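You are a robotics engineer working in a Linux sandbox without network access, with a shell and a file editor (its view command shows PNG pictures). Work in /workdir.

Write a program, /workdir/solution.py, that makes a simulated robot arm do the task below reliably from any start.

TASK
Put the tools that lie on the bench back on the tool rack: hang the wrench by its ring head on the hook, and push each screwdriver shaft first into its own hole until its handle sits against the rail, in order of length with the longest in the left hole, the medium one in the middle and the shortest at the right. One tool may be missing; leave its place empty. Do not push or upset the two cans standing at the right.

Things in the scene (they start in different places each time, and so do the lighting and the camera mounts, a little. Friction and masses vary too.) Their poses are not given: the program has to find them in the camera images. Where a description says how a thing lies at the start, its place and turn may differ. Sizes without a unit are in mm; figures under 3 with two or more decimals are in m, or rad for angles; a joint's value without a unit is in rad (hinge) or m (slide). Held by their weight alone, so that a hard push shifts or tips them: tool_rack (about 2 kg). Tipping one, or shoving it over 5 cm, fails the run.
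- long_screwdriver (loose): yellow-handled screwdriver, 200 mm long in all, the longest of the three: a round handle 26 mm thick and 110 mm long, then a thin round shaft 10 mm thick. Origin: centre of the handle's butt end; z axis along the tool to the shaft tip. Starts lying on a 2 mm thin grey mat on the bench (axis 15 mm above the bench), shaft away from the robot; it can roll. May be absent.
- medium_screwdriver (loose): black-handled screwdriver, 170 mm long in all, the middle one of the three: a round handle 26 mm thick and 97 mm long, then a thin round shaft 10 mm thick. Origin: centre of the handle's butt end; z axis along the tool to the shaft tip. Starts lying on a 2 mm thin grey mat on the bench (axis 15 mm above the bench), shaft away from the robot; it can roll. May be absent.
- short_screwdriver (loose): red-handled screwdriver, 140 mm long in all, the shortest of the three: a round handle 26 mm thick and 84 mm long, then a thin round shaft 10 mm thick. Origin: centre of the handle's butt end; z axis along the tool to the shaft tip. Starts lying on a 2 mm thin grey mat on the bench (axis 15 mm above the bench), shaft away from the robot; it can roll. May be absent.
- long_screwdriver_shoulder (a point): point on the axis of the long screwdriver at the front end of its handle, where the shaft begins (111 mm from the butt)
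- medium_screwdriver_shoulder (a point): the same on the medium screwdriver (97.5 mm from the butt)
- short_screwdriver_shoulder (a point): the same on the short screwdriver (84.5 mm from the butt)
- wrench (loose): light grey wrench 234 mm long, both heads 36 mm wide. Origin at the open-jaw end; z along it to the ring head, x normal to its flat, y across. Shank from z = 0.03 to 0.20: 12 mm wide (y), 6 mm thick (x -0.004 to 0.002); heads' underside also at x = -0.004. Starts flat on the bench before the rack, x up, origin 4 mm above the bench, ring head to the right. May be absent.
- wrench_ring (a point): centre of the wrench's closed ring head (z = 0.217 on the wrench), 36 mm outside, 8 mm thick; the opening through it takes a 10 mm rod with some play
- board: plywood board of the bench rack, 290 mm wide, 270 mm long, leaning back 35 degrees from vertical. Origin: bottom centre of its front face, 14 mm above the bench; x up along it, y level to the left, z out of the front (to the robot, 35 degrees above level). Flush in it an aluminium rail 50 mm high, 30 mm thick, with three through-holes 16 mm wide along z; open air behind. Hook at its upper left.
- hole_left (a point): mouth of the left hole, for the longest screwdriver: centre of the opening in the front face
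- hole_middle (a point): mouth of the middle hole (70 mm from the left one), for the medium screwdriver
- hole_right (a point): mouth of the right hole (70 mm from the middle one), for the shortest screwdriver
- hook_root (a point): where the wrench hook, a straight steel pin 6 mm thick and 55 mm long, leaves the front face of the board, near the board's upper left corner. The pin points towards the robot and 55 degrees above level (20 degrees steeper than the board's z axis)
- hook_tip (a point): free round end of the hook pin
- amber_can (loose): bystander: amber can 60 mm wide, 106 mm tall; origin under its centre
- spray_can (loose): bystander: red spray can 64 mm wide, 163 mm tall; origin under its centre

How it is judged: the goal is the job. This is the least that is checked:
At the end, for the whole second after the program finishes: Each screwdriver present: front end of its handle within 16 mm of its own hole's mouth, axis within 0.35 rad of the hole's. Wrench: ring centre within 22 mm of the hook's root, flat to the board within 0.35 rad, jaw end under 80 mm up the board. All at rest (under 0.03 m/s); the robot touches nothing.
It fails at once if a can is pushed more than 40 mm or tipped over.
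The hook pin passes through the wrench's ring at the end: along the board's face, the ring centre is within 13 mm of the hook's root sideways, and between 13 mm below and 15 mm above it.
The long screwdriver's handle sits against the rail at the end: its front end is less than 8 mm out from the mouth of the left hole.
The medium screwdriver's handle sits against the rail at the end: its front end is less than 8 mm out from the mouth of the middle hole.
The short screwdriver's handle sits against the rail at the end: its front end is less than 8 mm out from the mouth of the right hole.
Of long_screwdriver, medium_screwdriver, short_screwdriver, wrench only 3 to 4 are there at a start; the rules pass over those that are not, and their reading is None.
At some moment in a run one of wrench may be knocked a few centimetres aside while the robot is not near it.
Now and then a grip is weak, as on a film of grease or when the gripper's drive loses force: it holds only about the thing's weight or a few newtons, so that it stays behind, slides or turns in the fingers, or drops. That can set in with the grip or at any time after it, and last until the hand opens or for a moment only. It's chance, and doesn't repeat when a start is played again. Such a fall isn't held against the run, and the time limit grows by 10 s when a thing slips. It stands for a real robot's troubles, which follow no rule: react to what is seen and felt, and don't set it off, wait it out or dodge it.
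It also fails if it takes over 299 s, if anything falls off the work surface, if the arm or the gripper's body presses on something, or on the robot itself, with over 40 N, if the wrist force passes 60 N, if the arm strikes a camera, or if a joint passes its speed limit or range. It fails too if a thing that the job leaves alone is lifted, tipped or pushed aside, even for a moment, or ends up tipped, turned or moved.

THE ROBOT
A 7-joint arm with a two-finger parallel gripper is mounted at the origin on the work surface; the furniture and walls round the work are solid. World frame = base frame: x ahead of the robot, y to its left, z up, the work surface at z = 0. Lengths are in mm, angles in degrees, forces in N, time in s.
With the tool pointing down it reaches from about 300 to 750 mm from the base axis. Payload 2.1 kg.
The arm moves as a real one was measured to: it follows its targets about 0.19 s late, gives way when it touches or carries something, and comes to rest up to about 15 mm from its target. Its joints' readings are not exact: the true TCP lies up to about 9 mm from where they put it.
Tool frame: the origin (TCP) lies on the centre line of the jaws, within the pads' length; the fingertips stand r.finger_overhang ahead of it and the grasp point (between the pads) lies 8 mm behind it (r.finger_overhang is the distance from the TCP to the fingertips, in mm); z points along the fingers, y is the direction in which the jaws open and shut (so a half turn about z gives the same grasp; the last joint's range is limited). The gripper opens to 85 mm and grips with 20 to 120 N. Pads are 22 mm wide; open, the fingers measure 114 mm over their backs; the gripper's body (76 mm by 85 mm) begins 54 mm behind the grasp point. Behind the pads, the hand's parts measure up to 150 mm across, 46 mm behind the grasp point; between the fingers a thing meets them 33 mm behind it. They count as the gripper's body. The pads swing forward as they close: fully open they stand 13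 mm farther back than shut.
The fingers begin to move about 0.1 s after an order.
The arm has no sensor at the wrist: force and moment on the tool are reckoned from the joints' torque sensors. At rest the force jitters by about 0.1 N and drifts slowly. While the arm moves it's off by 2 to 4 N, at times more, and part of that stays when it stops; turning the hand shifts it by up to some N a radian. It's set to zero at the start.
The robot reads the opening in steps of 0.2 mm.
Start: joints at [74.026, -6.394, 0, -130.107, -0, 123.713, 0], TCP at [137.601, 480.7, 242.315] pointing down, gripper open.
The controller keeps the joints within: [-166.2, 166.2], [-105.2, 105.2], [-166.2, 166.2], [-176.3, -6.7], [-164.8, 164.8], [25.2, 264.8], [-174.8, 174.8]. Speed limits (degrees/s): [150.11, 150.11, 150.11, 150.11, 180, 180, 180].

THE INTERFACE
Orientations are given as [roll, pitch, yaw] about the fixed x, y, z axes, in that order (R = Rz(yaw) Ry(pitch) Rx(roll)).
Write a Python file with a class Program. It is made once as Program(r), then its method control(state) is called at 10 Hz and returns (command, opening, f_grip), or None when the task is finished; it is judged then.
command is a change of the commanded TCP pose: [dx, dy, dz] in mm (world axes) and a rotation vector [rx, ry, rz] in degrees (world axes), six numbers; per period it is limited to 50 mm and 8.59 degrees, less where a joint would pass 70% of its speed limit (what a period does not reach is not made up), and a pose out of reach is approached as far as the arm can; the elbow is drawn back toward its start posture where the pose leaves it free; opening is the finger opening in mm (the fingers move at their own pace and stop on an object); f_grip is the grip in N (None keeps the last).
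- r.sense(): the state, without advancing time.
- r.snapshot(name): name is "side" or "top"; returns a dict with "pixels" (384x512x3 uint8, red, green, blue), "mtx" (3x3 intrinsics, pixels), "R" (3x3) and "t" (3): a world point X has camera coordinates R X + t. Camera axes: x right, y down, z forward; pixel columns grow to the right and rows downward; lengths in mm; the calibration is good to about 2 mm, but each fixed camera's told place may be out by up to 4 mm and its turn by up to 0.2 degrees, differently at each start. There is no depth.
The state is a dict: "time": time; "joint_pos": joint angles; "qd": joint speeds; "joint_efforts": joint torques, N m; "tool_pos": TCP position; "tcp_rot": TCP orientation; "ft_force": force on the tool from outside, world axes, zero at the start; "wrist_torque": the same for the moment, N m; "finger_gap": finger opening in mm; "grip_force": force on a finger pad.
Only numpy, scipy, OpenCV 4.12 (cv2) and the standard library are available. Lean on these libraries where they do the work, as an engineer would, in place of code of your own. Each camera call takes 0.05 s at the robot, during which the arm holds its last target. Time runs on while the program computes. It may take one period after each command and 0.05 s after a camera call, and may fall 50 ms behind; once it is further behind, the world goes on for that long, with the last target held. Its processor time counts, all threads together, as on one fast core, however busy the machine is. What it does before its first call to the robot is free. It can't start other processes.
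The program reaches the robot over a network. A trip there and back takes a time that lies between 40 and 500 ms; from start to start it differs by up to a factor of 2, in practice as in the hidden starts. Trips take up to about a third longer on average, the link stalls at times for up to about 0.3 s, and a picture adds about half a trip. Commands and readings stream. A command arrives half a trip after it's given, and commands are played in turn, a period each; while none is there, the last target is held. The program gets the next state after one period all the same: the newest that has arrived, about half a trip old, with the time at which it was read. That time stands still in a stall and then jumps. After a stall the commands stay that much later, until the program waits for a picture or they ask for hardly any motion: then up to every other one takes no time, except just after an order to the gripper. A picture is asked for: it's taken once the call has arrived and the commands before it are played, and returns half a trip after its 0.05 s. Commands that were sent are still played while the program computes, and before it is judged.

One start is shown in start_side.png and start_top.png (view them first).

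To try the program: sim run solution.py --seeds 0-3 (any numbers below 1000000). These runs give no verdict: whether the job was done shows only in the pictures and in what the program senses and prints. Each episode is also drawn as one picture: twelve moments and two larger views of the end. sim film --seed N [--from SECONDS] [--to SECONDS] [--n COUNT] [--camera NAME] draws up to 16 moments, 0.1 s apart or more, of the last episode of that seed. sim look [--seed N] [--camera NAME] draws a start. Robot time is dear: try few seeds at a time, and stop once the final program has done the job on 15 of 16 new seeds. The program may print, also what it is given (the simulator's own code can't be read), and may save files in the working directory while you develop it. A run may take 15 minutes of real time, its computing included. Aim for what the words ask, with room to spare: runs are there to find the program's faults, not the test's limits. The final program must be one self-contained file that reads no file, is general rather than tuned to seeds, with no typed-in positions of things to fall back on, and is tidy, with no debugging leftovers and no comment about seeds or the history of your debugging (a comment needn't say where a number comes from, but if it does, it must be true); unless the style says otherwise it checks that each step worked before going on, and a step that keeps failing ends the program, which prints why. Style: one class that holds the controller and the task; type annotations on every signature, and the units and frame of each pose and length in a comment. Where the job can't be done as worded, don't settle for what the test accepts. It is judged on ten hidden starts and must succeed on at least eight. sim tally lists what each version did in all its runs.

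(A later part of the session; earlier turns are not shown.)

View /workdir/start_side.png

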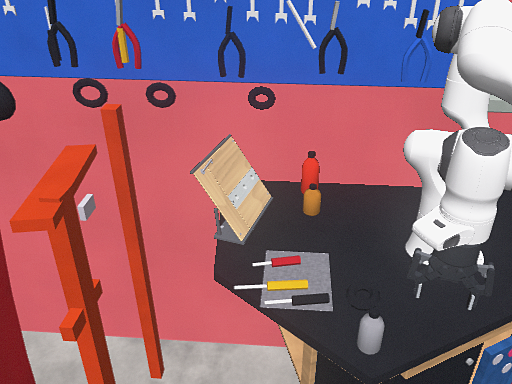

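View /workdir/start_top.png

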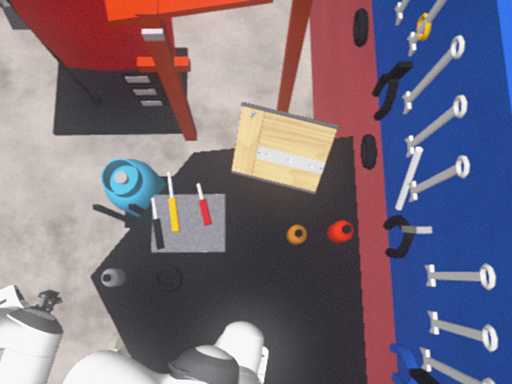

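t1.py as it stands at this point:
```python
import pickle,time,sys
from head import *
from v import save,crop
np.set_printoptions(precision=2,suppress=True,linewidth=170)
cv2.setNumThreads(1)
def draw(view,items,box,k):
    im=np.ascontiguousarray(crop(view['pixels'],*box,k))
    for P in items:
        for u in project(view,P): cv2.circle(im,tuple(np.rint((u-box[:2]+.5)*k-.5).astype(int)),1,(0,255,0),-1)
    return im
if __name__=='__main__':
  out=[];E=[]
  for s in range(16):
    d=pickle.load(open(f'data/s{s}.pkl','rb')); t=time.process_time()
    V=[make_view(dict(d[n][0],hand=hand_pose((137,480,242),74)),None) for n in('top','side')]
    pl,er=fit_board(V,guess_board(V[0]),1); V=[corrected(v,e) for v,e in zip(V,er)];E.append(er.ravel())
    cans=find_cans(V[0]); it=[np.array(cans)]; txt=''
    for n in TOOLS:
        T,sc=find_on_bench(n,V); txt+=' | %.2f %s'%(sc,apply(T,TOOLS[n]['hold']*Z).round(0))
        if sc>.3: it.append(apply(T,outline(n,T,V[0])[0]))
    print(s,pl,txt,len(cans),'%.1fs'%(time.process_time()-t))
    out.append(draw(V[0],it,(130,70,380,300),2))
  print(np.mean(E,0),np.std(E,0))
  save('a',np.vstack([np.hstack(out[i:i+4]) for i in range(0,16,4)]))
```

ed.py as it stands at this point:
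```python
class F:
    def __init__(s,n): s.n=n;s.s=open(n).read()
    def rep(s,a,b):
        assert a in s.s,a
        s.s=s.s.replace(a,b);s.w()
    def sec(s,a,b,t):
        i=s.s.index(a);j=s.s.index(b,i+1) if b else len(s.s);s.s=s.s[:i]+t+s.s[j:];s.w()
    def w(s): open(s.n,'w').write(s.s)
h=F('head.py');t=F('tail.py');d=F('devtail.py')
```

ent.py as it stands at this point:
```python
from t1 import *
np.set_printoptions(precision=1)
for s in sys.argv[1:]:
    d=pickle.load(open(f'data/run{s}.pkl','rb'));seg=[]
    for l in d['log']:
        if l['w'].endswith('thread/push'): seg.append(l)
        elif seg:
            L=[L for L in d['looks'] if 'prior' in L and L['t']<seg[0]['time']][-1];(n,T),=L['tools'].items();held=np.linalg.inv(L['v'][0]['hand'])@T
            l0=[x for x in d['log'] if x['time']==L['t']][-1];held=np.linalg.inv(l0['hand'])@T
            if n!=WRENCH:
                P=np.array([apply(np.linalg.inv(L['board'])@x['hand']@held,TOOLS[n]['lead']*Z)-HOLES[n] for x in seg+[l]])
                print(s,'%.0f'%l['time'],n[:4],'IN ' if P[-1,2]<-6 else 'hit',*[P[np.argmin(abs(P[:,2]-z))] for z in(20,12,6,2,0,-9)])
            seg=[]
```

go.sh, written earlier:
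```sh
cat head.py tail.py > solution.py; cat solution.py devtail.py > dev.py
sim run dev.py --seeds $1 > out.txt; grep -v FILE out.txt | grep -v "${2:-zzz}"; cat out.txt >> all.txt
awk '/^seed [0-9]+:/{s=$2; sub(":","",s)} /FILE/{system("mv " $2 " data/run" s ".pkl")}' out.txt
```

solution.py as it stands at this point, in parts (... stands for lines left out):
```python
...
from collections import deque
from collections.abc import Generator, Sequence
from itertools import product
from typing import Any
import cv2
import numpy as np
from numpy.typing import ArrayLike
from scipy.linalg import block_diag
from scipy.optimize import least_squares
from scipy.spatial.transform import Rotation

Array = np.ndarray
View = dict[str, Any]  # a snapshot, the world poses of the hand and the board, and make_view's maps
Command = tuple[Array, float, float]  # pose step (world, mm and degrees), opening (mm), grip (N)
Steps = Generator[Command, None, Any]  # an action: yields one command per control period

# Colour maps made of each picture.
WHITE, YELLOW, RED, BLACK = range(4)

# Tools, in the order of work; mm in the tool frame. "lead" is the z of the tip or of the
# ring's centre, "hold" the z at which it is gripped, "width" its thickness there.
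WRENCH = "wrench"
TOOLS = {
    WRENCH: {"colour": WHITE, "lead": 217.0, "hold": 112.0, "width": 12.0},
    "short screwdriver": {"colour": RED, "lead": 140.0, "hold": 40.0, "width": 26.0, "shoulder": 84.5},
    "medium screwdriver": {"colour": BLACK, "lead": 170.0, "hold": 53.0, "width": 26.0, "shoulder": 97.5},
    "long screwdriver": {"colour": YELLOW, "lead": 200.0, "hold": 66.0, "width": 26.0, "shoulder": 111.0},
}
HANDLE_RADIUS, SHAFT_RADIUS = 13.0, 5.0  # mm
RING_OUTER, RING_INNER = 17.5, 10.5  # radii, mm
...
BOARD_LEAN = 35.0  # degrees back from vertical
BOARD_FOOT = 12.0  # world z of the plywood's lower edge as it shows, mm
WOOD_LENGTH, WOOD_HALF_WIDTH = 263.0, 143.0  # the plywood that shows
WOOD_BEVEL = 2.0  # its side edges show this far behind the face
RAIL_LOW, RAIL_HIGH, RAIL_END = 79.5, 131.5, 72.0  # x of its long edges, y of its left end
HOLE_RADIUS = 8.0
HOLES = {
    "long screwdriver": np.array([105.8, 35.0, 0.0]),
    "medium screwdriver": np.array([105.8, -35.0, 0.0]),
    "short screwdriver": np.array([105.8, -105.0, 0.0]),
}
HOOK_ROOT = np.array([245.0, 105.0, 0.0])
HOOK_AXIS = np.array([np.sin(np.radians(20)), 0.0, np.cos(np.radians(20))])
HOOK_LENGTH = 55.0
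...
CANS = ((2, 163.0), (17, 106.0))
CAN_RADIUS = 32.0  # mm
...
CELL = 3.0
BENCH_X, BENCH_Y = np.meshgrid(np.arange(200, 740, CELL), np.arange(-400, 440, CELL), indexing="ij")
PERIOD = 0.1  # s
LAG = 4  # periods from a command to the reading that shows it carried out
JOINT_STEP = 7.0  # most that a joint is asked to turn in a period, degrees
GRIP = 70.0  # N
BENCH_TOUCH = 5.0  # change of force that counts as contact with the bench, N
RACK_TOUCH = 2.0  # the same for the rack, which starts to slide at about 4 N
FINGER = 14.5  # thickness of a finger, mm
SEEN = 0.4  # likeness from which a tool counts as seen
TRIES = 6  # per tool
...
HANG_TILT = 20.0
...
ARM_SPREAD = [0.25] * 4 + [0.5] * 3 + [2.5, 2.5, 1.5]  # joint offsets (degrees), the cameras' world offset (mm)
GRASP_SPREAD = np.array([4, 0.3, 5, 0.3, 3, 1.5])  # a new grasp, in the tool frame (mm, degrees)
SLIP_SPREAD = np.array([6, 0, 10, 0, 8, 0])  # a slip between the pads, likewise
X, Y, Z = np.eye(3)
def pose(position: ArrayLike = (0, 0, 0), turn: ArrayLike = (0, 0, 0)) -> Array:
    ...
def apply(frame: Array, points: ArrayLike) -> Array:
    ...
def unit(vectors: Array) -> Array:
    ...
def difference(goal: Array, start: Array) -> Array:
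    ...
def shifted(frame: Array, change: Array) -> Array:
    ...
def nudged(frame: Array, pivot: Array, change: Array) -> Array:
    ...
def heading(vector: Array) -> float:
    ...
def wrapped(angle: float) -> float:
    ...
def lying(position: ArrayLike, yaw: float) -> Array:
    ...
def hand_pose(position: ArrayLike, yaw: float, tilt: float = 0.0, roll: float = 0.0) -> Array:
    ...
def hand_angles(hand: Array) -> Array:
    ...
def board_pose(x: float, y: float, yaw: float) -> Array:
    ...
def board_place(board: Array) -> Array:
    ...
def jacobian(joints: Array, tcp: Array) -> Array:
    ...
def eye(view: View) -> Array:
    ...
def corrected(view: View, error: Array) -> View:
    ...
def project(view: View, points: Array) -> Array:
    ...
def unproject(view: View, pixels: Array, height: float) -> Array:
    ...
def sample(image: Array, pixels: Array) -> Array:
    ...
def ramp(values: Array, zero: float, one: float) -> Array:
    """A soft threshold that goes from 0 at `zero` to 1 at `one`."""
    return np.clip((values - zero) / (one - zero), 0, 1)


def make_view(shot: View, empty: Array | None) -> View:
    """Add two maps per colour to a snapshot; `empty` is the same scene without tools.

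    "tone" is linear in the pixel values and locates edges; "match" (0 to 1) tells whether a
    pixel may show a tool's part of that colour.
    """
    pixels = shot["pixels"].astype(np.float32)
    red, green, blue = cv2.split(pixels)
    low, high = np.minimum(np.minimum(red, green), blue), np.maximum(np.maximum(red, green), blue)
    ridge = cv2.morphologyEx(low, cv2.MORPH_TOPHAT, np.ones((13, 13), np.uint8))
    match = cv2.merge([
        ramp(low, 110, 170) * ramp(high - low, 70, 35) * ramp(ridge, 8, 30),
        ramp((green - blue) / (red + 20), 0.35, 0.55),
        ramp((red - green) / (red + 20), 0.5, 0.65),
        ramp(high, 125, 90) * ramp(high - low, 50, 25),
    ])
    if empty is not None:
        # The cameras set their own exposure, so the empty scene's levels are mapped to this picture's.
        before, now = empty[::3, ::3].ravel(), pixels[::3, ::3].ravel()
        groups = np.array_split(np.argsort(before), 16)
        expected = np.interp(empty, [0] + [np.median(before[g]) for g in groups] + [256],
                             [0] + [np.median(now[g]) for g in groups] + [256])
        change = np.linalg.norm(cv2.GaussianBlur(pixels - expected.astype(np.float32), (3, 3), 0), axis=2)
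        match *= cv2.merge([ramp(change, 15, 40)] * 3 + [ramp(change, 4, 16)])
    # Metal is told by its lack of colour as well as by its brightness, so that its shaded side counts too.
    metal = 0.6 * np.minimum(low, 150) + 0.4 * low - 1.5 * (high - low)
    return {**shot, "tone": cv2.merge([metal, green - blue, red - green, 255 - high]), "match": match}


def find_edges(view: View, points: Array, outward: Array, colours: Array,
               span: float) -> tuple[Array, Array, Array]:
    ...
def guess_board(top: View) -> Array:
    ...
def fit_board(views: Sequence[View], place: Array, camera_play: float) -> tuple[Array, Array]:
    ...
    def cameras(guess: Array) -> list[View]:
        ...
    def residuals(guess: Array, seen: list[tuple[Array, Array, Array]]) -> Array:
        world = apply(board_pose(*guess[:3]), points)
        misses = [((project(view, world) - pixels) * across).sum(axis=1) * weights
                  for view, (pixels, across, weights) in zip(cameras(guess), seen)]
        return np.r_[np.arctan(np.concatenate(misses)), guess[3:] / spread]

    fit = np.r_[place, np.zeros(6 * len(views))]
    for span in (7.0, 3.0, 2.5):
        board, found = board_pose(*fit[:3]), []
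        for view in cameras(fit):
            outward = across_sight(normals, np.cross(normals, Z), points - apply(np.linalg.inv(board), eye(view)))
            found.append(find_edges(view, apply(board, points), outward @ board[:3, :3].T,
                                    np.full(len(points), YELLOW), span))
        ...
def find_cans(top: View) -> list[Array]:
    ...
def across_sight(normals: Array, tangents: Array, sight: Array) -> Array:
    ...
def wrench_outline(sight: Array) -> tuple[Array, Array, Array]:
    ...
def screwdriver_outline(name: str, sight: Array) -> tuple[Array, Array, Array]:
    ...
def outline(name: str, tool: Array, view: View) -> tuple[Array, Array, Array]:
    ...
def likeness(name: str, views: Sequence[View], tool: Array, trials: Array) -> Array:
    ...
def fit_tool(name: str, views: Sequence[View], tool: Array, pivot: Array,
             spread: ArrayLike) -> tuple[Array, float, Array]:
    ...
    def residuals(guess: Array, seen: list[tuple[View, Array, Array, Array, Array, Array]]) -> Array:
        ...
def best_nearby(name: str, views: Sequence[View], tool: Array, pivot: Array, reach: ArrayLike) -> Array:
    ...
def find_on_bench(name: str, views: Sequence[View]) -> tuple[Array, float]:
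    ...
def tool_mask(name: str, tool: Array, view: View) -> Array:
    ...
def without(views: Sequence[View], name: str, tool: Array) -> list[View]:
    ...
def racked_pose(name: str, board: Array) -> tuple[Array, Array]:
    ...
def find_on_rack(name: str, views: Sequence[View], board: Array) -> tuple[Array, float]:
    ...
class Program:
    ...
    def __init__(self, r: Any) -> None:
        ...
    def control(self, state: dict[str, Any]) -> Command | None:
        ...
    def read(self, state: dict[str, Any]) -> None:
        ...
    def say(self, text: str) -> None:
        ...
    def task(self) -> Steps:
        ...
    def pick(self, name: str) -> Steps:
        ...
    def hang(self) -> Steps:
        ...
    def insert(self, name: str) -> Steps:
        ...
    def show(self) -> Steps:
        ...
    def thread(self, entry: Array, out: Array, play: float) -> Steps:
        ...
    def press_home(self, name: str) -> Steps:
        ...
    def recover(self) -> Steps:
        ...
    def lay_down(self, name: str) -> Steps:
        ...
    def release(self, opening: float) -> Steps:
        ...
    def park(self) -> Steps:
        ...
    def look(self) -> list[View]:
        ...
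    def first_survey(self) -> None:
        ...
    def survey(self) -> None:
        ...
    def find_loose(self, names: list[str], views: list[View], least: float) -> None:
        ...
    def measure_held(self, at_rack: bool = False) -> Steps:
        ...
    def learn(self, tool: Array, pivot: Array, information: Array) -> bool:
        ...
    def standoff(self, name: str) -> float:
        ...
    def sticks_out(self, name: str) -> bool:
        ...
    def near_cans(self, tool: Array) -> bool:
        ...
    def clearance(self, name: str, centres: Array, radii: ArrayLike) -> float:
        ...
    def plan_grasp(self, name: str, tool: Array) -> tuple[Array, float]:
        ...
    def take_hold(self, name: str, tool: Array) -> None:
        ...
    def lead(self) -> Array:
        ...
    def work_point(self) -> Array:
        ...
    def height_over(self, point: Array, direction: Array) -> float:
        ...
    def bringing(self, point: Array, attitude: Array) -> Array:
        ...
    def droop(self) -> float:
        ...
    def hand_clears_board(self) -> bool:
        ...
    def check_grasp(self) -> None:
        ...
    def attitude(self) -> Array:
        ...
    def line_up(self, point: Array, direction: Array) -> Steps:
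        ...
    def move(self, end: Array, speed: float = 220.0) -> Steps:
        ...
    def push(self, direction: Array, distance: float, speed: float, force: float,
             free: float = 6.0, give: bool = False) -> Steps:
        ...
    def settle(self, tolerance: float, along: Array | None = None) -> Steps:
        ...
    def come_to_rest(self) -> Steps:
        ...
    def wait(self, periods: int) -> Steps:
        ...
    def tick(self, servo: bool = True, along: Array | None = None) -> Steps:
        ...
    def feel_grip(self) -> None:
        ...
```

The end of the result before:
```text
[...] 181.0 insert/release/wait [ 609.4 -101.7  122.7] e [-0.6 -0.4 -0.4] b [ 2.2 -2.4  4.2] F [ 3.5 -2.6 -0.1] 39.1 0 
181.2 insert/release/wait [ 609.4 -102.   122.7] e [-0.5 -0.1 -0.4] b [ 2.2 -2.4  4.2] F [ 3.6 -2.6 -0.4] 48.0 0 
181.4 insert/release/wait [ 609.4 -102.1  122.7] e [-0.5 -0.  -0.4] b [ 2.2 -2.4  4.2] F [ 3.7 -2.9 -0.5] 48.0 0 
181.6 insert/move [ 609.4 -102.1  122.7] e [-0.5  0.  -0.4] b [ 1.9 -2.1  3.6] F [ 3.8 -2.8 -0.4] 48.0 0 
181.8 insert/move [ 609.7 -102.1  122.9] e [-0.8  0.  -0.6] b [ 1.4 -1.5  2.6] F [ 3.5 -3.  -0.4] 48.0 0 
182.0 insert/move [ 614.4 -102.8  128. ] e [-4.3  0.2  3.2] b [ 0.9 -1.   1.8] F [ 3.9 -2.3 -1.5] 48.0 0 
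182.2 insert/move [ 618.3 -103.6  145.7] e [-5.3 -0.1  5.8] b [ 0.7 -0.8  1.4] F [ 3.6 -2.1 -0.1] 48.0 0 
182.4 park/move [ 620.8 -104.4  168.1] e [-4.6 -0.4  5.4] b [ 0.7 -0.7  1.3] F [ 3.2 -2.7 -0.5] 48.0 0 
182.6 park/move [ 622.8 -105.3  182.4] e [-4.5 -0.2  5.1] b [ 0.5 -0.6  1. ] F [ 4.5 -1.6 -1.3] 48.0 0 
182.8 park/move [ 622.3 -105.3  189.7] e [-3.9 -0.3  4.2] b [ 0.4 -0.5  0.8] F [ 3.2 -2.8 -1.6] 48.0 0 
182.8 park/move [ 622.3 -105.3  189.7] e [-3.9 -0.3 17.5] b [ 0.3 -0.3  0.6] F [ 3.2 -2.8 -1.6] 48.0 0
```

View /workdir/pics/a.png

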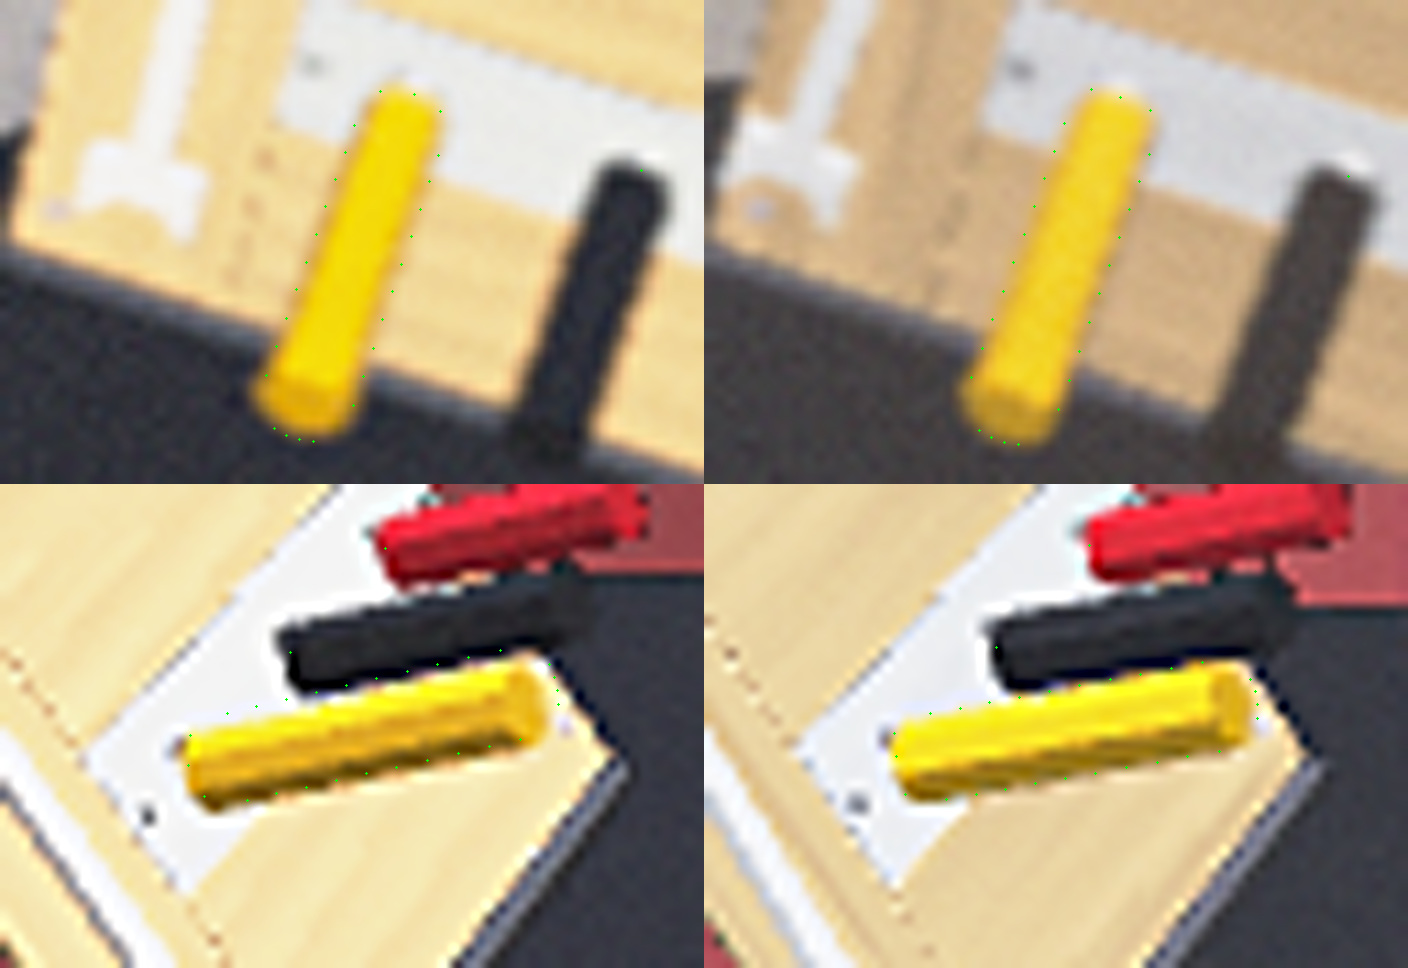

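```bash
cd /workdir; cat > an6.py <<'E'
from t1 import *
from solution import *
for s in(5,6):
    d=pickle.load(open(f'data/run{s}.pkl','rb'));n='long screwdriver';L=d['looks'][-1]
    V=[make_view(dict(v,board=L['board']),e) for v,e in zip(L['v'],d['empty'])]
    T,sc=find_on_rack(n,V,L['board'])
    for v in V:
        p,o,c=outline(n,T,v);px,nr,w=find_edges(v,apply(T,p),o@T[:3,:3].T,c,2.25)
        print(((px-project(v,apply(T,p)))*nr).sum(1),w.min(),sample(v['match'],(px-1.3*nr)[None])[0,np.arange(len(p)),c].min())
    for dz in(0,3,6): print(apply(np.linalg.inv(L['board'])@fit_tool(n,V,T@pose(dz*Z),111*Z,(3,3,5,5,5,.01))[0],111*Z))
E
python3 an6.py
```

```text
[-0.03 -0.54 -0.98 -0.97 -1.1  -1.09 -1.08 -1.03 -1.12 -0.99 -0.84 -0.87 -0.09  0.06 -0.57 -1.09 -1.09 -1.18 -1.03 -1.19 -1.07 -1.   -0.93 -0.82 -1.02  0.1 ] 1.0 0.49332052
[ 0.78 -1.26 -1.51 -1.41 -1.62 -1.41 -1.41 -1.55 -1.36 -0.56 -0.38 -0.33  0.88 -1.11 -1.28 -1.32 -1.14 -1.24 -1.38 -1.21 -1.42 -1.35 -1.18 -0.92 -1.44  0.5 ] 1.0 0.15625
[103.33  35.32   9.41]
[103.4   35.34   9.33]
[103.43  35.35   9.24]
[ 0.12 -0.36 -0.74 -0.79 -0.75 -0.74 -0.72 -0.56 -0.89 -0.78 -0.14 -0.3  -0.41 -0.18 -0.3  -0.62 -0.82 -0.64 -0.76 -0.65 -0.66 -0.83 -0.79 -0.23 -0.31 -0.03] 1.0 0.21930568
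[-0.24  0.01 -0.34 -0.09 -0.26 -0.29 -0.43 -0.17 -0.19  0.02 -0.18 -0.92  0.15 -0.11 -0.25 -0.06 -0.19 -0.03 -0.17  0.02 -0.22 -0.43 -0.25  0.03 -0.31 -0.49] 0.80483216 0.7677703
[102.87  34.87   7.08]
[102.13  34.86   5.57]
[102.11  34.85   5.4 ]
```

```bash
cd /workdir; cat > an7.py <<'E'
from t1 import *
from solution import *
D=[]
for s in(5,6):
    d=pickle.load(open(f'data/run{s}.pkl','rb'))
    for L in [L for L in d['looks'] if 'prior' in L]+d['looks'][-1:]:
        V=[make_view(dict(v,board=L['board']),e) for v,e in zip(L['v'],d['empty'])]
        if 'prior' in L:
            (n,T),=L['tools'].items()
            if n!=WRENCH:D.append((n,V[1:] if apply(np.linalg.inv(L['board'])@T,TOOLS[n]['lead']*Z)[2]<50 else V,T,None))
        else:
            for n in HOLES:D.append((n,V,find_on_rack(n,V,L['board'])[0],L['board']))
for s in range(0,16,2):
    d=pickle.load(open(f'data/s{s}.pkl','rb'))
    V=[make_view(dict(d[n][0],board=None,hand=hand_pose((137,480,242),74)),None) for n in('top','side')]
    pl,er=fit_board(V,guess_board(V[0]),1); V=[corrected(v,e) for v,e in zip(V,er)]
    for n in HOLES:
        T,sc=find_on_bench(n,V)
        if sc>.55:D.append((n,V,T,None))
def tones(v,kind,g):
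    P=(255*(v['pixels']/255)**g).astype(np.float32);r,gr,b=cv2.split(P);t=v['tone'].copy();t[...,3]=-P.max(2)
    if kind==0:t[...,1]=gr-b;t[...,2]=r-gr
    else: t[...,1]=kind*gr-b;t[...,2]=kind*r-gr
    return dict(v,tone=t)
for kind,g in[(0,1),(.5,1),(.3,1),(0,2.2),(.5,1.6),(.3,1.6),(.5,2.2),(.3,2.2)]:
    R={};so=[]
    for n,V,T,B in D:
        V=[tones(v,kind,g) for v in V];T=fit_tool(n,V,T,60*Z,(3,3,5,2,3,.01))[0]
        if B is not None:so.append(apply(np.linalg.inv(B)@T,TOOLS[n]['shoulder']*Z)[2])
        for v in V:
            p,o,c=outline(n,T,v)
            if not len(p):continue
            px,nr,w=find_edges(v,apply(T,p),o@T[:3,:3].T,c,2.25);w=w*sample(v['match'],(px-1.3*nr)[None])[0,np.arange(len(p)),c]
            R.setdefault((n[0],int(eye(v)[2]<1000)),[]).extend(((px-project(v,apply(T,p)))*nr).sum(1)[(w>.3)&(c>0)])
    print(kind,g,' '.join('%s%d %.2f±%.2f(%d)'%(*k,np.mean(R[k]),np.std(R[k]),len(R[k])) for k in sorted(R)),np.array(so))
print(sample(np.zeros((9,9,5),np.float32),np.ones((1,2,2))).shape)
E
OMP_NUM_THREADS=1 python3 an7.py
```

```text
0 1 l0 -0.77±0.26(259) l1 -0.36±0.36(471) m0 -0.33±0.15(225) m1 -0.08±0.34(396) s0 -0.64±0.15(228) s1 -0.37±0.39(435) [9.44 1.21 2.74 7.05 3.7  2.87]
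0.5 1 l0 -0.70±0.24(257) l1 -0.18±0.22(472) m0 -0.33±0.15(225) m1 -0.08±0.34(396) s0 -0.54±0.13(228) s1 -0.20±0.28(435) [4.7  1.21 3.31 4.1  3.7  3.31]
0.3 1 l0 -0.66±0.22(257) l1 -0.16±0.23(468) m0 -0.33±0.15(225) m1 -0.08±0.34(396) s0 -0.49±0.14(229) s1 -0.16±0.25(440) [4.44 1.21 3.35 3.77 3.7  3.69]
0 2.2 l0 -0.60±0.26(255) l1 -0.63±0.54(458) m0 0.01±0.15(225) m1 0.01±0.38(356) s0 -0.57±0.21(226) s1 -0.68±0.52(430) [9.71 1.06 1.64 9.88 3.89 4.27]
0.5 1.6 l0 -0.46±0.18(257) l1 -0.20±0.34(466) m0 -0.15±0.15(225) m1 -0.02±0.36(369) s0 -0.39±0.14(227) s1 -0.28±0.39(411) [4.44 1.03 2.88 3.95 3.83 2.92]
0.3 1.6 l0 -0.38±0.16(255) l1 -0.14±0.30(462) m0 -0.15±0.15(225) m1 -0.02±0.36(369) s0 -0.31±0.14(227) s1 -0.19±0.33(405) [4.24 1.03 2.99 3.51 3.83 3.21]
0.5 2.2 l0 -0.33±0.20(255) l1 -0.24±0.43(451) m0 0.01±0.15(225) m1 0.01±0.38(356) s0 -0.29±0.17(226) s1 -0.37±0.51(412) [4.4  1.06 2.52 4.01 3.89 1.93]
0.3 2.2 l0 -0.20±0.16(252) l1 -0.16±0.43(435) m0 0.01±0.15(225) m1 0.01±0.38(356) s0 -0.17±0.14(223) s1 -0.28±0.47(372) [4.16 1.06 2.59 3.41 3.89 2.66]
(1, 2, 5)
```

```bash
cd /workdir; python3 - <<'E'
from ed import *
h.rep("WHITE, YELLOW, RED, BLACK = range(4)","WHITE, YELLOW, RED, BLACK, WOOD = range(5)")
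h.rep('''    return {**shot, "tone": cv2.merge([metal, green - blue, red - green, 255 - high]), "match": match}''','''    tone = cv2.merge([metal, 0.3 * green - blue, 0.3 * red - green, -high, green - blue])
    return {**shot, "tone": tone, "match": match}''')
h.rep("np.full(len(points), YELLOW)","np.full(len(points), WOOD)")
h.rep('''"tone" is linear in the pixel values and locates edges; "match" (0 to 1) tells whether a
    pixel may show a tool's part of that colour.''','''"tone" falls where that colour ends, whether lit or shaded, and locates edges; "match" (0 to 1)
    tells whether a pixel may show a tool's part of that colour.''')
E
time bash go.sh 0-3; python3 ent.py 0 1 2 3
```

```text
seed 0: stopped at 309.01 s: out of time (309.01 s, 6.7 s of it while the program computed)
  peaks (forces smoothed over 0.04 s; joint_speed as a share of its limit): {'wrist_N': 23.53, 'joint_speed': 0.42}
  printed:
      0.0 s  On the bench: wrench, short screwdriver, medium screwdriver, long screwdriver.
     17.8 s    meas 0.97 dtip [-1.1 -1.5  5.9] chi 254>0 droop -23.0 at [-135.5   -0.2  129. ] f 69
     20.9 s    meas 0.89 dtip [-1.3 -2.3 -1.9] chi 118>1 droop -23.3 at [ 1.1 -0.5 26.3] f 69
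     26.9 s    meas 0.89 dtip [-0.3 -0.2  0.1] chi 5>1 droop -23.0 at [ -4.8   0.4 -13.9] f 69
     34.8 s    survey [0.94, 0.06, 0.07, 0.06] q [ 0.2  0.1  0.3 -0.   0.5 -0.3  0.3  1.6 -0.8  0.2] dB 0.0 wre[241.4 105.4   4.9]0d | lon[371. 137.]26d sho[403.  69.]7d med[339. 248.]-0d
     48.3 s    meas 0.93 dtip [ 4.1 -0.6 -0.2] chi 113>0 droop 6.1 at [-33.2 229.  108. ] f 69
     51.1 s    meas 0.75 dtip [-1.  -2.8 -0.5] chi 21>1 droop 6.1 at [-47.7 226.6 101.3] f 69
     55.0 s    meas 0.51 dtip [-0.3  0.2  0.7] chi 5>1 droop 5.9 at [-99.3 132.7 143.6] f 69
     59.3 s    meas 0.66 dtip [-0.1 -1.   0.6] chi 7>0 droop 6.1 at [-96.8 310.1 130.9] f 69
     63.6 s    meas 0.92 dtip [-0.4 -0.2  0.1] chi 3>0 droop 6.2 at [-6.   4.5 32.7] f 69
     70.5 s  short screwdriver: stopped at the entry, 2.6 mm out
     72.0 s    meas 0.96 dtip [-0.4 -0.2  0.2] chi 4>1 droop 6.3 at [-1.  -0.3 18.5] f 69
     76.0 s  short screwdriver: stopped at the entry, 0.9 mm out
     77.3 s    meas 0.9 dtip [-0.1 -0.   0. ] chi 0>0 droop 6.4 at [-3.2  1.8 22.7] f 69
     84.0 s  short screwdriver: stopped at the entry, 0.7 mm out
     85.3 s    meas 0.89 dtip [-0.  0. -0.] chi 0>0 droop 6.3 at [-1.9  0.5 15.6] f 69
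     88.9 s  short screwdriver: stopped at the entry, 2.6 mm out
     90.3 s    meas 0.92 dtip [-0.2  0.  -0.1] chi 1>1 droop 6.5 at [-1.2  1.6 20.2] f 69
     96.2 s  short screwdriver: stopped at the entry, -0.4 mm out
     97.5 s    meas 0.95 dtip [0.1 0.  0. ] chi 1>0 droop 6.5 at [-6.  -1.7 21. ] f 69
    102.1 s  short screwdriver: the arm does not reach its goal
    113.6 s    survey [0.93, 0.08, 0.13, 0.06] q [ 0.2  0.1  0.3  0.1  0.7 -0.6  0.1  0.8  0.9  1.4] dB 1.2 wre[241.7 104.8   5.5]8d | lon[371. 137.]26d sho[373. -53.]-25d med[339. 248.]-0d
    130.0 s    meas 0.89 dtip [-2.8 -0.2 -0.3] chi 82>0 droop 6.3 at [-39.5 222.3 104.2] f 70
    132.5 s    meas 0.76 dtip [-0.2 -0.3 -0.1] chi 3>2 droop 6.5 at [-52.2 226.6  97.5] f 70
    136.3 s    meas 0.48 dtip [-0.  -0.   0.1] chi 1>0 droop 6.4 at [-104.1  133.5  143.1] f 70
    140.6 s    meas 0.69 dtip [-0.1  0.3 -0.7] chi 4>1 droop 6.3 at [-101.9  307.7  130.1] f 70
    145.0 s    meas 0.94 dtip [-0.5 -0.   0. ] chi 4>2 droop 6.6 at [-5.9  7.7 34.3] f 69
    149.7 s  short screwdriver: the arm does not reach its goal
    161.3 s    survey [0.93, 0.07, 0.15, 0.06] q [ 0.2  0.1  0.3  0.1  0.7 -0.6  0.1  0.6  0.7  1.6] dB 0.0 wre[241.8 104.9   5.5]8d | lon[371. 137.]26d sho[395. -19.]-24d med[339. 248.]-0d
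    177.6 s    meas 0.9 dtip [ 3.  -0.   0.8] chi 54>0 droop 5.7 at [-34.5 223.7 107.3] f 69
    180.2 s    meas 0.78 dtip [-0.7 -0.1 -0.3] chi 7>2 droop 6.2 at [-47.7 223.7  98.4] f 69
    183.9 s    meas 0.55 dtip [ 0.2 -0.2  0.1] chi 1>1 droop 6.1 at [-98.9 131.5 143.1] f 69
    188.3 s    meas 0.68 dtip [-0.1 -0.6  0.2] chi 6>2 droop 6.2 at [-96.8 310.3 130. ] f 69
    192.9 s    meas 0.94 dtip [-0.3 -0.   0.1] chi 2>1 droop 6.3 at [-6.3  5.6 32.9] f 69
    200.0 s  short screwdriver: stopped at the entry, 1.3 mm out
    201.4 s    meas 0.89 dtip [-0.3 -0.   0. ] chi 2>1 droop 6.4 at [-4.2 -2.6 17.9] f 69
    206.5 s  short screwdriver: stopped at the entry, 2.8 mm out
    207.9 s    meas 0.92 dtip [-0.1 -0.1  0.2] chi 2>1 droop 6.4 at [-2.9  2.2 21.4] f 69
    214.8 s  short screwdriver: stopped at the entry, 0.3 mm out
    216.0 s    meas 0.97 dtip [-0.3  0.  -0. ] chi 2>1 droop 6.5 at [-5.7 -2.8 15.7] f 69
    220.5 s  short screwdriver: stopped at the entry, 5.6 mm out
    222.0 s    meas 0.93 dtip [-0.   0.  -0.1] chi 1>0 droop 6.5 at [-3.1  2.9 23.3] f 69
    227.2 s  short screwdriver: stopped at the entry, 22.1 mm out
    229.2 s    meas 0.93 dtip [ 0.2 -0.   0.2] chi 1>1 droop 6.4 at [10.7 -0.2 42.7] f 69
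    234.4 s  short screwdriver: stopped at the entry, 32.2 mm out
    236.8 s    meas 0.95 dtip [-0.  0. -0.] chi 0>0 droop 6.5 at [ 0.   3.5 35.5] f 69
    242.6 s  short screwdriver: stopped at the entry, 35.5 mm out
    243.4 s  short screwdriver: it does not go in
    254.9 s    survey [0.93, 0.09, 0.16, 0.06] q [ 0.2  0.2  0.3  0.1  0.8 -0.7  0.1  0.8  1.1  2. ] dB 0.7 wre[241.5 104.8   5.5]8d | lon[371. 137.]26d sho[403.  -2.]-24d med[339. 248.]-0d
    270.8 s    meas 0.89 dtip [ 2.7 -0.2 -0. ] chi 43>0 droop 5.9 at [-35.6 224.7 108.3] f 69
    273.4 s    meas 0.77 dtip [-0.1 -0.1  0.1] chi 2>1 droop 6.0 at [-47.8 223.8  99.1] f 69
    277.0 s    meas 0.55 dtip [ 0.1 -0.2 -0. ] chi 2>1 droop 6.0 at [-98.7 132.4 143.2] f 69
    281.2 s    meas 0.66 dtip [-0.  -0.6  0. ] chi 9>5 droop 6.0 at [-96.5 309.6 130.7] f 69
    285.8 s    meas 0.95 dtip [-0.3  0.  -0.1] chi 2>0 droop 6.1 at [-6.8  5.9 33.1] f 69
    292.7 s  short screwdriver: stopped at the entry, 1.7 mm out
    294.1 s    meas 0.93 dtip [-0.2 -0.   0. ] chi 1>0 droop 6.1 at [-2.4 -1.2 16.9] f 69
    299.0 s  short screwdriver: stopped at the entry, 1.5 mm out
    300.4 s    meas 0.96 dtip [-0.  -0.   0.1] chi 1>0 droop 6.2 at [-3.7  1.8 21.6] f 69
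    307.6 s  short screwdriver: stopped at the entry, 1.1 mm out
seed 1: ran (115.22 s, 3.44 s of it while the program computed)
  peaks (forces smoothed over 0.04 s; joint_speed as a share of its limit): {'wrist_N': 12.17, 'joint_speed': 0.4}
  printed:
      0.0 s  On the bench: wrench, short screwdriver, long screwdriver.
     16.9 s    meas 0.96 dtip [-1.8 -2.9  4.7] chi 429>0 droop -22.9 at [-137.2    1.3  129.4] f 68
     20.1 s    meas 0.95 dtip [ 0.5 -2.3 -0.4] chi 79>1 droop -23.0 at [ 1.9  1.2 27.8] f 69
     25.6 s    meas 0.92 dtip [0.5 0.  0.3] chi 6>2 droop -23.0 at [ -4.2   0.1 -12.3] f 68
     32.9 s    survey [0.95, 0.06, 0.06] q [ 0.2 -0.2  0.4 -0.   0.4 -0.1 -0.   1.2 -0.7 -0.2] dB 0.0 wre[241.3 105.2   4.7]1d | lon[379. 230.]-4d sho[389. 119.]12d
     46.1 s    meas 0.98 dtip [1.7 0.1 0.5] chi 16>0 droop 5.4 at [-30.9 228.6 103.2] f 69
     48.8 s    meas 0.74 dtip [-0.8 -5.4  0.6] chi 94>1 droop 5.3 at [-47.2 230.3  99.3] f 69
     52.4 s    meas 0.71 dtip [-2.6  2.7  1.7] chi 146>1 droop 5.6 at [-102.9  130.3  144.3] f 69
     56.6 s    meas 0.71 dtip [ 0.6 -0.1  0.9] chi 6>1 droop 5.3 at [-97.1 314.2 126.3] f 69
     61.2 s    meas 0.98 dtip [-1.5 -0.6 -0. ] chi 40>3 droop 5.6 at [-5.9  5.7 32.3] f 69
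     67.1 s    meas 0.97 dtip [ 0.  -0.1  0.1] chi 2>1 droop 5.5 at [  0.7  -0.7 -16. ] f 69
     70.5 s    meas 0.95 dtip [-0. -0.  0.] chi 0>0 droop 5.5 at [ -0.9  -0.7 -54.4] f 69
     76.9 s    survey [0.95, 0.83, 0.06] q [-0.1 -0.1  0.4  0.   1.1 -0.8 -0.3 -0.7  3.8  1.2] dB 0.0 wre[241.5 104.3   4.8]9d sho[ 102.  -104.4    2.9]12d | lon[379. 230.]-4d
     89.8 s    meas 0.94 dtip [ 2.1 -0.9  1.3] chi 42>0 droop 6.2 at [-9.7 86.9 76.6] f 69
     93.2 s    meas 0.68 dtip [-0.2 -0.2  0.4] chi 6>2 droop 6.2 at [-99.7 200.8 110.4] f 69
     97.2 s    meas 0.96 dtip [0.2 0.  0.1] chi 1>0 droop 6.1 at [-5.7  3.7 32.2] f 69
    102.8 s    meas 0.96 dtip [ 0. -0.  0.] chi 1>1 droop 6.0 at [  0.3  -0.1 -15.1] f 69
    107.3 s    meas 0.93 dtip [-0.3  0.2 -0.2] chi 6>2 droop 5.9 at [ -1.6  -0.1 -87.4] f 69
    113.3 s    survey [0.95, 0.83, 0.85] q [-0.1 -0.1  0.4  0.1  1.1 -0.8 -0.3 -1.2  3.7  1.2] dB 0.0 wre[241.5 104.4   4.9]9d sho[ 102.  -104.3    2.9]12d lon[102.2  36.2   4.4]13d | 
    113.3 s  On the rack: wrench, short screwdriver, long screwdriver.
seed 2: stopped at 299.01 s: out of time (299.01 s, 5.67 s of it while the program computed)
  peaks (forces smoothed over 0.04 s; joint_speed as a share of its limit): {'wrist_N': 26.99, 'joint_speed': 0.42}
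  printed:
      0.0 s  On the bench: wrench, short screwdriver, long screwdriver.
     17.9 s    meas 0.95 dtip [-3.6 -3.4 11.5] chi 1156>0 droop -22.8 at [-131.4    2.7  125.6] f 69
     21.0 s    meas 0.88 dtip [-0.6 -2.8 -1.5] chi 130>1 droop -23.3 at [ 1.   0.1 26.7] f 69
     27.0 s    meas 0.87 dtip [ 0.1 -0.1 -0.1] chi 1>0 droop -23.3 at [ -5.2   0.3 -14.1] f 69
     34.3 s    survey [0.95, 0.06, 0.06] q [ 0.2  0.   0.3 -0.   0.5 -0.   0.1  3.  -0.8  0.1] dB 0.0 wre[241.3 105.4   5.9]1d | lon[384. 173.]-14d sho[378. 251.]-8d
     47.7 s    meas 0.88 dtip [ 3.5 -0.8 -0.2] chi 62>1 droop 5.9 at [-30.8 229.3 103.3] f 69
     50.6 s    meas 0.79 dtip [-1.7 -4.4 -0.6] chi 70>0 droop 5.8 at [-47.2 228.7 100.5] f 69
     54.5 s    meas 0.62 dtip [ 0.6 -0.9 -0.6] chi 9>1 droop 5.6 at [-99.  132.2 142.2] f 69
     58.7 s  short screwdriver: seems to have moved in the fingers
     58.7 s    meas 0.69 dtip [ 2.1 -7.4  3.5] chi 193>30 droop 5.3 at [-95.9 317.  134.7] f 69
     63.0 s    meas 0.95 dtip [ 0.   0.1 -0.2] chi 1>0 droop 5.2 at [-5.6  7.3 34.1] f 69
     67.7 s  short screwdriver: the arm does not reach its goal
     78.8 s    survey [0.94, 0.06, 0.06] q [ 0.2 -0.   0.3  0.1  1.5 -1.2 -0.9  3.8  3.1  0.1] dB 0.0 wre[241.3 105.5   5.9]1d | lon[384. 173.]-14d sho[372. -36.]-23d
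     92.1 s    meas 0.88 dtip [ 3.8 -0.5  0.7] chi 97>0 droop 6.1 at [-32.4 226.8 106.2] f 69
     94.8 s    meas 0.79 dtip [ 0.1  0.4 -1.4] chi 24>3 droop 6.5 at [-47.3 223.3 100.4] f 69
     98.7 s    meas 0.63 dtip [ 1.4 -0.8  0.7] chi 31>7 droop 6.2 at [-97.2 133.6 143. ] f 69
    102.8 s    meas 0.66 dtip [ 0.3  0.8 -1.2] chi 17>6 droop 6.0 at [-94.5 307.4 131. ] f 69
    107.1 s    meas 0.95 dtip [-0.7 -0.1 -0.1] chi 9>2 droop 6.1 at [-6.4  6.1 33.2] f 69
    112.8 s  short screwdriver: stopped at the entry, 33.2 mm out
    115.1 s    meas 0.93 dtip [-0.2  0.2 -0.2] chi 3>1 droop 6.1 at [-0.   3.4 38.5] f 69
    120.6 s  short screwdriver: stopped at the entry, 38.3 mm out
    123.0 s    meas 0.93 dtip [-0.3  0.  -0. ] chi 2>1 droop 6.2 at [-6.   2.1 38.5] f 69
    128.4 s  short screwdriver: stopped at the entry, 36.0 mm out
    130.7 s    meas 0.94 dtip [0.2 0.  0.1] chi 1>0 droop 6.1 at [11.2  2.4 39.9] f 69
    135.8 s  short screwdriver: stopped at the entry, 32.8 mm out
    138.2 s    meas 0.93 dtip [-0.1  0.1 -0.1] chi 1>1 droop 6.2 at [ 1.1  3.4 37.4] f 69
    143.7 s  short screwdriver: stopped at the entry, 33.9 mm out
    146.9 s    meas 0.89 dtip [-0.  0.  0.] chi 1>1 droop 6.2 at [-13.7  -3.1  33.7] f 69
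    154.8 s  short screwdriver: stopped at the entry, -5.1 mm out
    156.3 s  short screwdriver: the rack has moved
    168.1 s    survey [0.9, 0.09, 0.06] q [ 0.   0.   0.3  0.1  1.2 -1.1 -0.8  4.9  3.1  1.2] dB 6.3 wre[240.8 105.5   5.9]1d | lon[384. 173.]-14d sho[368. -34.]-24d
    181.1 s    meas 0.91 dtip [ 3.  -0.1  0.1] chi 62>0 droop 6.0 at [-32.2 225.8 105.4] f 69
    183.8 s    meas 0.75 dtip [-0.   0.2 -0.8] chi 8>2 droop 6.2 at [-47.  224.3  99.3] f 69
    187.5 s    meas 0.69 dtip [ 0.7 -0.5  0.4] chi 15>3 droop 6.1 at [-98.1 133.1 143.2] f 69
    191.6 s    meas 0.68 dtip [-0.3  1.4 -0.9] chi 32>18 droop 6.1 at [-95.9 308.2 129.3] f 69
    195.9 s    meas 0.89 dtip [-0.5 -0.1  0.2] chi 6>1 droop 6.2 at [-7.5  8.6 32.5] f 69
    202.4 s  short screwdriver: stopped at the entry, 2.2 mm out
    203.8 s    meas 0.89 dtip [-0.2 -0.   0.1] chi 3>1 droop 6.2 at [-4.5 -2.1 13.7] f 69
    208.0 s  short screwdriver: stopped at the entry, 5.8 mm out
    209.4 s    meas 0.93 dtip [-0.1 -0.   0.1] chi 1>0 droop 6.3 at [-2.8  4.3 20.6] f 69
    216.1 s  short screwdriver: stopped at the entry, 1.7 mm out
    217.5 s    meas 0.92 dtip [-0.  -0.   0.1] chi 1>1 droop 6.2 at [-1.7 -2.  12.8] f 69
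    222.3 s  short screwdriver: stopped at the entry, 12.1 mm out
    224.0 s    meas 0.9 dtip [-0. -0.  0.] chi 0>0 droop 6.2 at [-2.2  6.6 26.4] f 69
    228.7 s  short screwdriver: the arm does not reach its goal
    240.2 s    survey [0.89, 0.08, 0.06] q [ 0.   0.1  0.3  0.1  1.  -0.9 -0.7  5.1  2.5  1.5] dB 0.0 wre[240.8 105.6   6.1]1d | lon[384. 173.]-14d sho[396.  33.]-20d
    253.0 s    meas 0.94 dtip [ 2.4 -0.3  0.6] chi 29>0 droop 5.8 at [-30.8 229.2 105.8] f 69
    255.8 s    meas 0.75 dtip [-0.5  0.1 -0.4] chi 5>1 droop 6.2 at [-48.5 224.9  99.3] f 69
    259.2 s    meas 0.7 dtip [ 0.2 -0.2 -0. ] chi 5>2 droop 6.2 at [-99.7 134.1 143.3] f 69
    263.6 s  short screwdriver: seems to have moved in the fingers
    263.6 s    meas 0.66 dtip [-0.9  1.5 -3.1] chi 72>35 droop 6.4 at [-98.  305.5 130.5] f 69
    268.2 s    meas 0.91 dtip [-0.2 -0.   1. ] chi 10>3 droop 6.7 at [-7.2  8.6 31.6] f 69
    274.6 s  short screwdriver: stopped at the entry, 2.7 mm out
    276.1 s    meas 0.89 dtip [-0.2 -0.   0.4] chi 4>2 droop 6.7 at [-4.4 -2.3 13.3] f 69
    280.1 s  short screwdriver: stopped at the entry, 5.4 mm out
    281.6 s    meas 0.9 dtip [ 0.  -0.   0.4] chi 3>2 droop 6.7 at [-2.3  4.1 19.3] f 69
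    287.9 s  short screwdriver: stopped at the entry, 6.0 mm out
    289.3 s    meas 0.9 dtip [ 0.1 -0.   0.2] chi 1>1 droop 6.6 at [-1.1 -0.3 14.6] f 69
    292.5 s  short screwdriver: stopped at the entry, 4.7 mm out
    294.0 s    meas 0.92 dtip [ 0.1 -0.   0.3] chi 2>1 droop 6.5 at [-2.2  2.  19. ] f 69
seed 3: ran (120.43 s, 3.26 s of it while the program computed)
  peaks (forces smoothed over 0.04 s; joint_speed as a share of its limit): {'wrist_N': 10.54, 'joint_speed': 0.39}
  printed:
      0.0 s  On the bench: short screwdriver, medium screwdriver, long screwdriver.
     13.9 s    meas 0.9 dtip [2.1 3.  2.9] chi 200>0 droop 5.3 at [-13.  224.1  82.4] f 69
     16.9 s    meas 0.85 dtip [-1.6 -4.6  0.2] chi 263>1 droop 5.5 at [-34.4 230.8  76.7] f 69
     20.9 s    meas 0.95 dtip [-0.5 -0.5 -1.6] chi 5>0 droop 5.8 at [-100.9  107.9  133.6] f 69
     25.1 s    meas 0.72 dtip [-0.3 -1.8  1.5] chi 31>1 droop 5.4 at [-99.1 335.3 115.4] f 69
     29.7 s    meas 0.94 dtip [ 0.8 -0.7  0.9] chi 8>1 droop 5.4 at [-4.   6.1 31.1] f 69
     35.4 s    meas 0.91 dtip [ 0.2 -0.   0. ] chi 1>0 droop 5.4 at [  0.7  -1.  -14.5] f 69
     38.3 s    meas 0.92 dtip [ 0.2 -0.2  0.1] chi 1>0 droop 5.4 at [ -0.3  -1.1 -54.8] f 69
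     44.2 s    survey [0.81, 0.07, 0.06] q [ 0.2 -0.1  0.2  0.   0.8 -0.6  0.3  0.1 -3.   0.1] dB 0.0 sho[ 101.5 -105.     3. ]11d | lon[383.  72.]2d med[364. 154.]6d
     57.2 s    meas 0.78 dtip [ 1.7 -0.8  0.3] chi 19>0 droop 6.3 at [-20.6 159.8  89.9] f 69
     60.6 s    meas 0.54 dtip [-0.6 -0.4  0.2] chi 8>0 droop 6.6 at [-99.5 254.7 120.3] f 69
     64.8 s    meas 0.89 dtip [ 0.4 -0.1  0.3] chi 3>1 droop 6.4 at [-4.7  4.5 32. ] f 69
     71.0 s    meas 0.93 dtip [ 0.1 -0.   0.1] chi 0>0 droop 6.3 at [  0.3  -0.2 -16.7] f 69
     75.0 s    meas 0.91 dtip [-0.   0.1 -0.2] chi 2>1 droop 6.2 at [ -1.5  -0.6 -71.2] f 69
     81.2 s    survey [0.82, 0.69, 0.06] q [ 0.2 -0.1  0.3  0.1  0.8 -0.6  0.2 -0.3 -3.5  0.2] dB 0.0 sho[ 102.  -104.9    3.1]12d med[101.7 -35.    4.8]12d | lon[383.  72.]2d
     94.3 s    meas 0.93 dtip [ 2.  -0.4  0.4] chi 22>0 droop 6.0 at [-8.8 89.7 78. ] f 69
     97.8 s    meas 0.63 dtip [-0.3 -0.2  0.5] chi 5>0 droop 6.0 at [-99.4 199.6 110.9] f 69
    101.7 s    meas 0.92 dtip [0.6 0.3 0.3] chi 11>3 droop 5.9 at [-5.4  3.3 32. ] f 69
    107.3 s    meas 0.89 dtip [-0.   0.  -0.1] chi 0>0 droop 6.0 at [  0.1  -0.1 -13.9] f 69
    112.1 s    meas 0.8 dtip [-0.1 -0.   0. ] chi 0>0 droop 6.0 at [ -2.5  -0.2 -87.9] f 69
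    118.4 s    survey [0.82, 0.68, 0.72] q [ 0.2 -0.1  0.3  0.1  0.7 -0.7  0.2 -0.4 -3.7 -0.1] dB 0.0 sho[ 101.9 -105.     3.1]12d med[101.9 -34.9   4.8]13d lon[101.3  35.6   4.1]13d | 
    118.4 s  On the rack: short screwdriver, medium screwdriver, long screwdriver.
seed 0 drawn, picture: /workdir/pics/film_25_0.png
seed 1 drawn, picture: /workdir/pics/film_25_1.png
seed 2 drawn, picture: /workdir/pics/film_25_2.png
seed 3 drawn, picture: /workdir/pics/film_25_3.png
4 run
0 71 shor hit [ 0.1  1.6 21.8] [ 5.1 -2.9 10.4] [ 7.6 -4.3  5.8] [ 8.7 -5.7  2.6] [ 8.7 -5.7  2.6] [ 8.7 -5.7  2.6]
0 76 shor hit [-1.  -0.2 18.5] [ 2.7 -1.8 11.6] [ 4.8 -4.1  5.8] [ 5.3 -5.9  2.1] [ 5.4 -6.6  0.9] [ 5.4 -6.6  0.9]
0 84 shor hit [-0.   3.1 20.6] [10.2  5.1 12.1] [14.4  4.6  6.4] [13.1  1.1  1.8] [12.1 -0.2  0.7] [12.1 -0.2  0.7]
0 89 shor hit [-1.9  0.5 15.6] [ 0.3 -0.2 12.7] [ 5.4 -1.4  6.1] [ 7.6 -2.8  2.6] [ 7.6 -2.8  2.6] [ 7.6 -2.8  2.6]
0 96 shor hit [-0.8  1.5 20. ] [ 4.3  0.3 12. ] [ 5.9 -2.1  6.2] [ 5.9 -4.3  2.5] [ 5.5 -5.8  0.3] [ 5.1 -6.4 -0.4]
0 200 shor hit [ 1.   1.6 21.2] [ 6.9 -1.2 11.7] [ 9.2 -3.2  6.2] [ 7.6 -6.8  2.2] [ 6.8 -7.8  1.3] [ 6.8 -7.8  1.3]
0 206 shor hit [-1.2  0.2 18.6] [ 5.9  0.3 11.9] [ 7.3 -2.3  5.9] [ 6.8 -4.3  2.8] [ 6.8 -4.3  2.8] [ 6.8 -4.3  2.8]
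0 215 shor hit [ 0.6  2.9 20.3] [ 8.   2.5 11.6] [ 8.4 -0.7  5.5] [ 6.5 -3.7  2.3] [ 4.4 -6.2  0.3] [ 4.4 -6.2  0.3]
0 220 shor hit [-0.3  1.8 17.1] [ 2.7  0.7 12.9] [ 6.8 -1.5  5.6] [ 6.8 -1.5  5.6] [ 6.8 -1.5  5.6] [ 6.8 -1.5  5.6]
0 227 shor hit [ 0.4  4.5 22.1] [ 0.4  4.5 22.1] [ 0.4  4.5 22.1] [ 0.4  4.5 22.1] [ 0.4  4.5 22.1] [ 0.4  4.5 22.1]
0 234 shor hit [-0.2  3.3 32.2] [-0.2  3.3 32.2] [-0.2  3.3 32.2] [-0.2  3.3 32.2] [-0.2  3.3 32.2] [-0.2  3.3 32.2]
0 243 shor hit [-0.   2.7 35.5] [-0.   2.7 35.5] [-0.   2.7 35.5] [-0.   2.7 35.5] [-0.   2.7 35.5] [-0.   2.7 35.5]
0 293 shor hit [ 1.3  1.7 20.1] [-1.8 -4.7 12.5] [-0.6 -8.   6.1] [  1.1 -10.    1.7] [  1.1 -10.1   1.7] [  1.1 -10.1   1.7]
0 299 shor hit [-0.6 -0.  16.9] [ 4.6  0.2 11.9] [ 4.9 -2.8  6.5] [ 3.8 -5.7  2.5] [ 3.4 -5.9  1.5] [ 3.4 -5.9  1.5]
1 66 shor IN  [-0.2 -0.  19.7] [ 0.2 -0.3 11.2] [ 0.3 -0.4  5.6] [ 0.3 -0.5  1.4] [ 0.3 -0.5 -0. ] [ 0.4 -0.6 -8.8]
1 102 long IN  [-0.7 -0.2 20.4] [ 0.  -0.1 12.4] [ 0.2 -0.1  5.7] [ 0.2 -0.1  1.8] [ 0.2 -0.1  0.6] [ 0.2 -0.1 -8.9]
2 113 shor hit [-1.3  4.6 31.9] [-1.3  4.6 31.9] [-1.3  4.6 31.9] [-1.3  4.6 31.9] [-1.3  4.6 31.9] [-1.3  4.6 31.9]
2 121 shor hit [-0.2  2.1 38.3] [-0.2  2.1 38.3] [-0.2  2.1 38.3] [-0.2  2.1 38.3] [-0.2  2.1 38.3] [-0.2  2.1 38.3]
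2 128 shor hit [-0.9  3.7 35.5] [-0.9  3.7 35.5] [-0.9  3.7 35.5] [-0.9  3.7 35.5] [-0.9  3.7 35.5] [-0.9  3.7 35.5]
2 136 shor hit [ 0.9  4.1 32.6] [ 0.9  4.1 32.6] [ 0.9  4.1 32.6] [ 0.9  4.1 32.6] [ 0.9  4.1 32.6] [ 0.9  4.1 32.6]
2 144 shor hit [-0.6  2.8 33.9] [-0.6  2.8 33.9] [-0.6  2.8 33.9] [-0.6  2.8 33.9] [-0.6  2.8 33.9] [-0.6  2.8 33.9]
2 155 shor hit [-0.5  3.9 19.7] [ 3.4  3.7 11.3] [8.9 3.4 5.3] [12.7  3.5  1.4] [12.7  2.7 -0. ] [ 4.2 -6.2 -5.1]
2 202 shor hit [ 0.5  3.6 19.8] [-0.2 -1.6 12.2] [ 0.1 -5.6  6. ] [ 0.7 -7.9  2.2] [ 0.7 -7.9  2.2] [ 0.7 -7.9  2.2]
2 208 shor hit [-1.2  0.5 14.3] [ 3.1  1.6 12.3] [ 6.8 -0.6  5.8] [ 6.8 -0.6  5.8] [ 6.8 -0.6  5.8] [ 6.8 -0.6  5.8]
2 216 shor hit [-0.9  3.2 19.9] [ 4.4  0.9 12.4] [ 7.2 -1.8  6.3] [ 7.9 -4.6  1.7] [ 7.9 -4.6  1.7] [ 7.9 -4.6  1.7]
2 222 shor hit [ 0.6 -0.4 13.1] [ 2.7 -0.1 12.1] [ 2.7 -0.1 12.1] [ 2.7 -0.1 12.1] [ 2.7 -0.1 12.1] [ 2.7 -0.1 12.1]
2 275 shor hit [-0.7  2.5 20. ] [-2.5 -3.7 11.8] [-1.6 -6.7  6.6] [-0.4 -8.7  2.7] [-0.4 -8.7  2.7] [-0.4 -8.7  2.7]
2 280 shor hit [-0.7  0.6 14. ] [ 3.   1.5 12.1] [ 6.6 -0.1  6.4] [ 6.9 -0.6  5.4] [ 6.9 -0.6  5.4] [ 6.9 -0.6  5.4]
2 288 shor hit [-1.4  3.2 19.5] [ 4.1  0.6 12. ] [ 6.6 -2.2  6. ] [ 6.6 -2.2  6. ] [ 6.6 -2.2  6. ] [ 6.6 -2.2  6. ]
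3 35 shor IN  [-0.3 -0.1 19.8] [ 0.1  0.8 12. ] [0.  1.4 5.5] [-0.2  0.5  2.6] [-0.1 -1.  -0.2] [ 0.4 -1.3 -9.7]
3 70 medi IN  [-0.4 -0.1 19.8] [ 0.1 -0.1 12.3] [ 0.  -0.1  5.4] [ 0.1 -0.1  1.4] [ 0.1 -0.1  0. ] [ 0.3 -0.1 -9.5]
3 107 long IN  [-0.5 -0.2 19.7] [ 0.1 -0.1 11.7] [ 0.1 -0.1  6.5] [ 0.1 -0.1  2.5] [ 0.1 -0.1 -0.1] [ 0.2 -0.1 -9.3]

real	9m20.719s
user	0m0.062s
sys	0m0.029s
```

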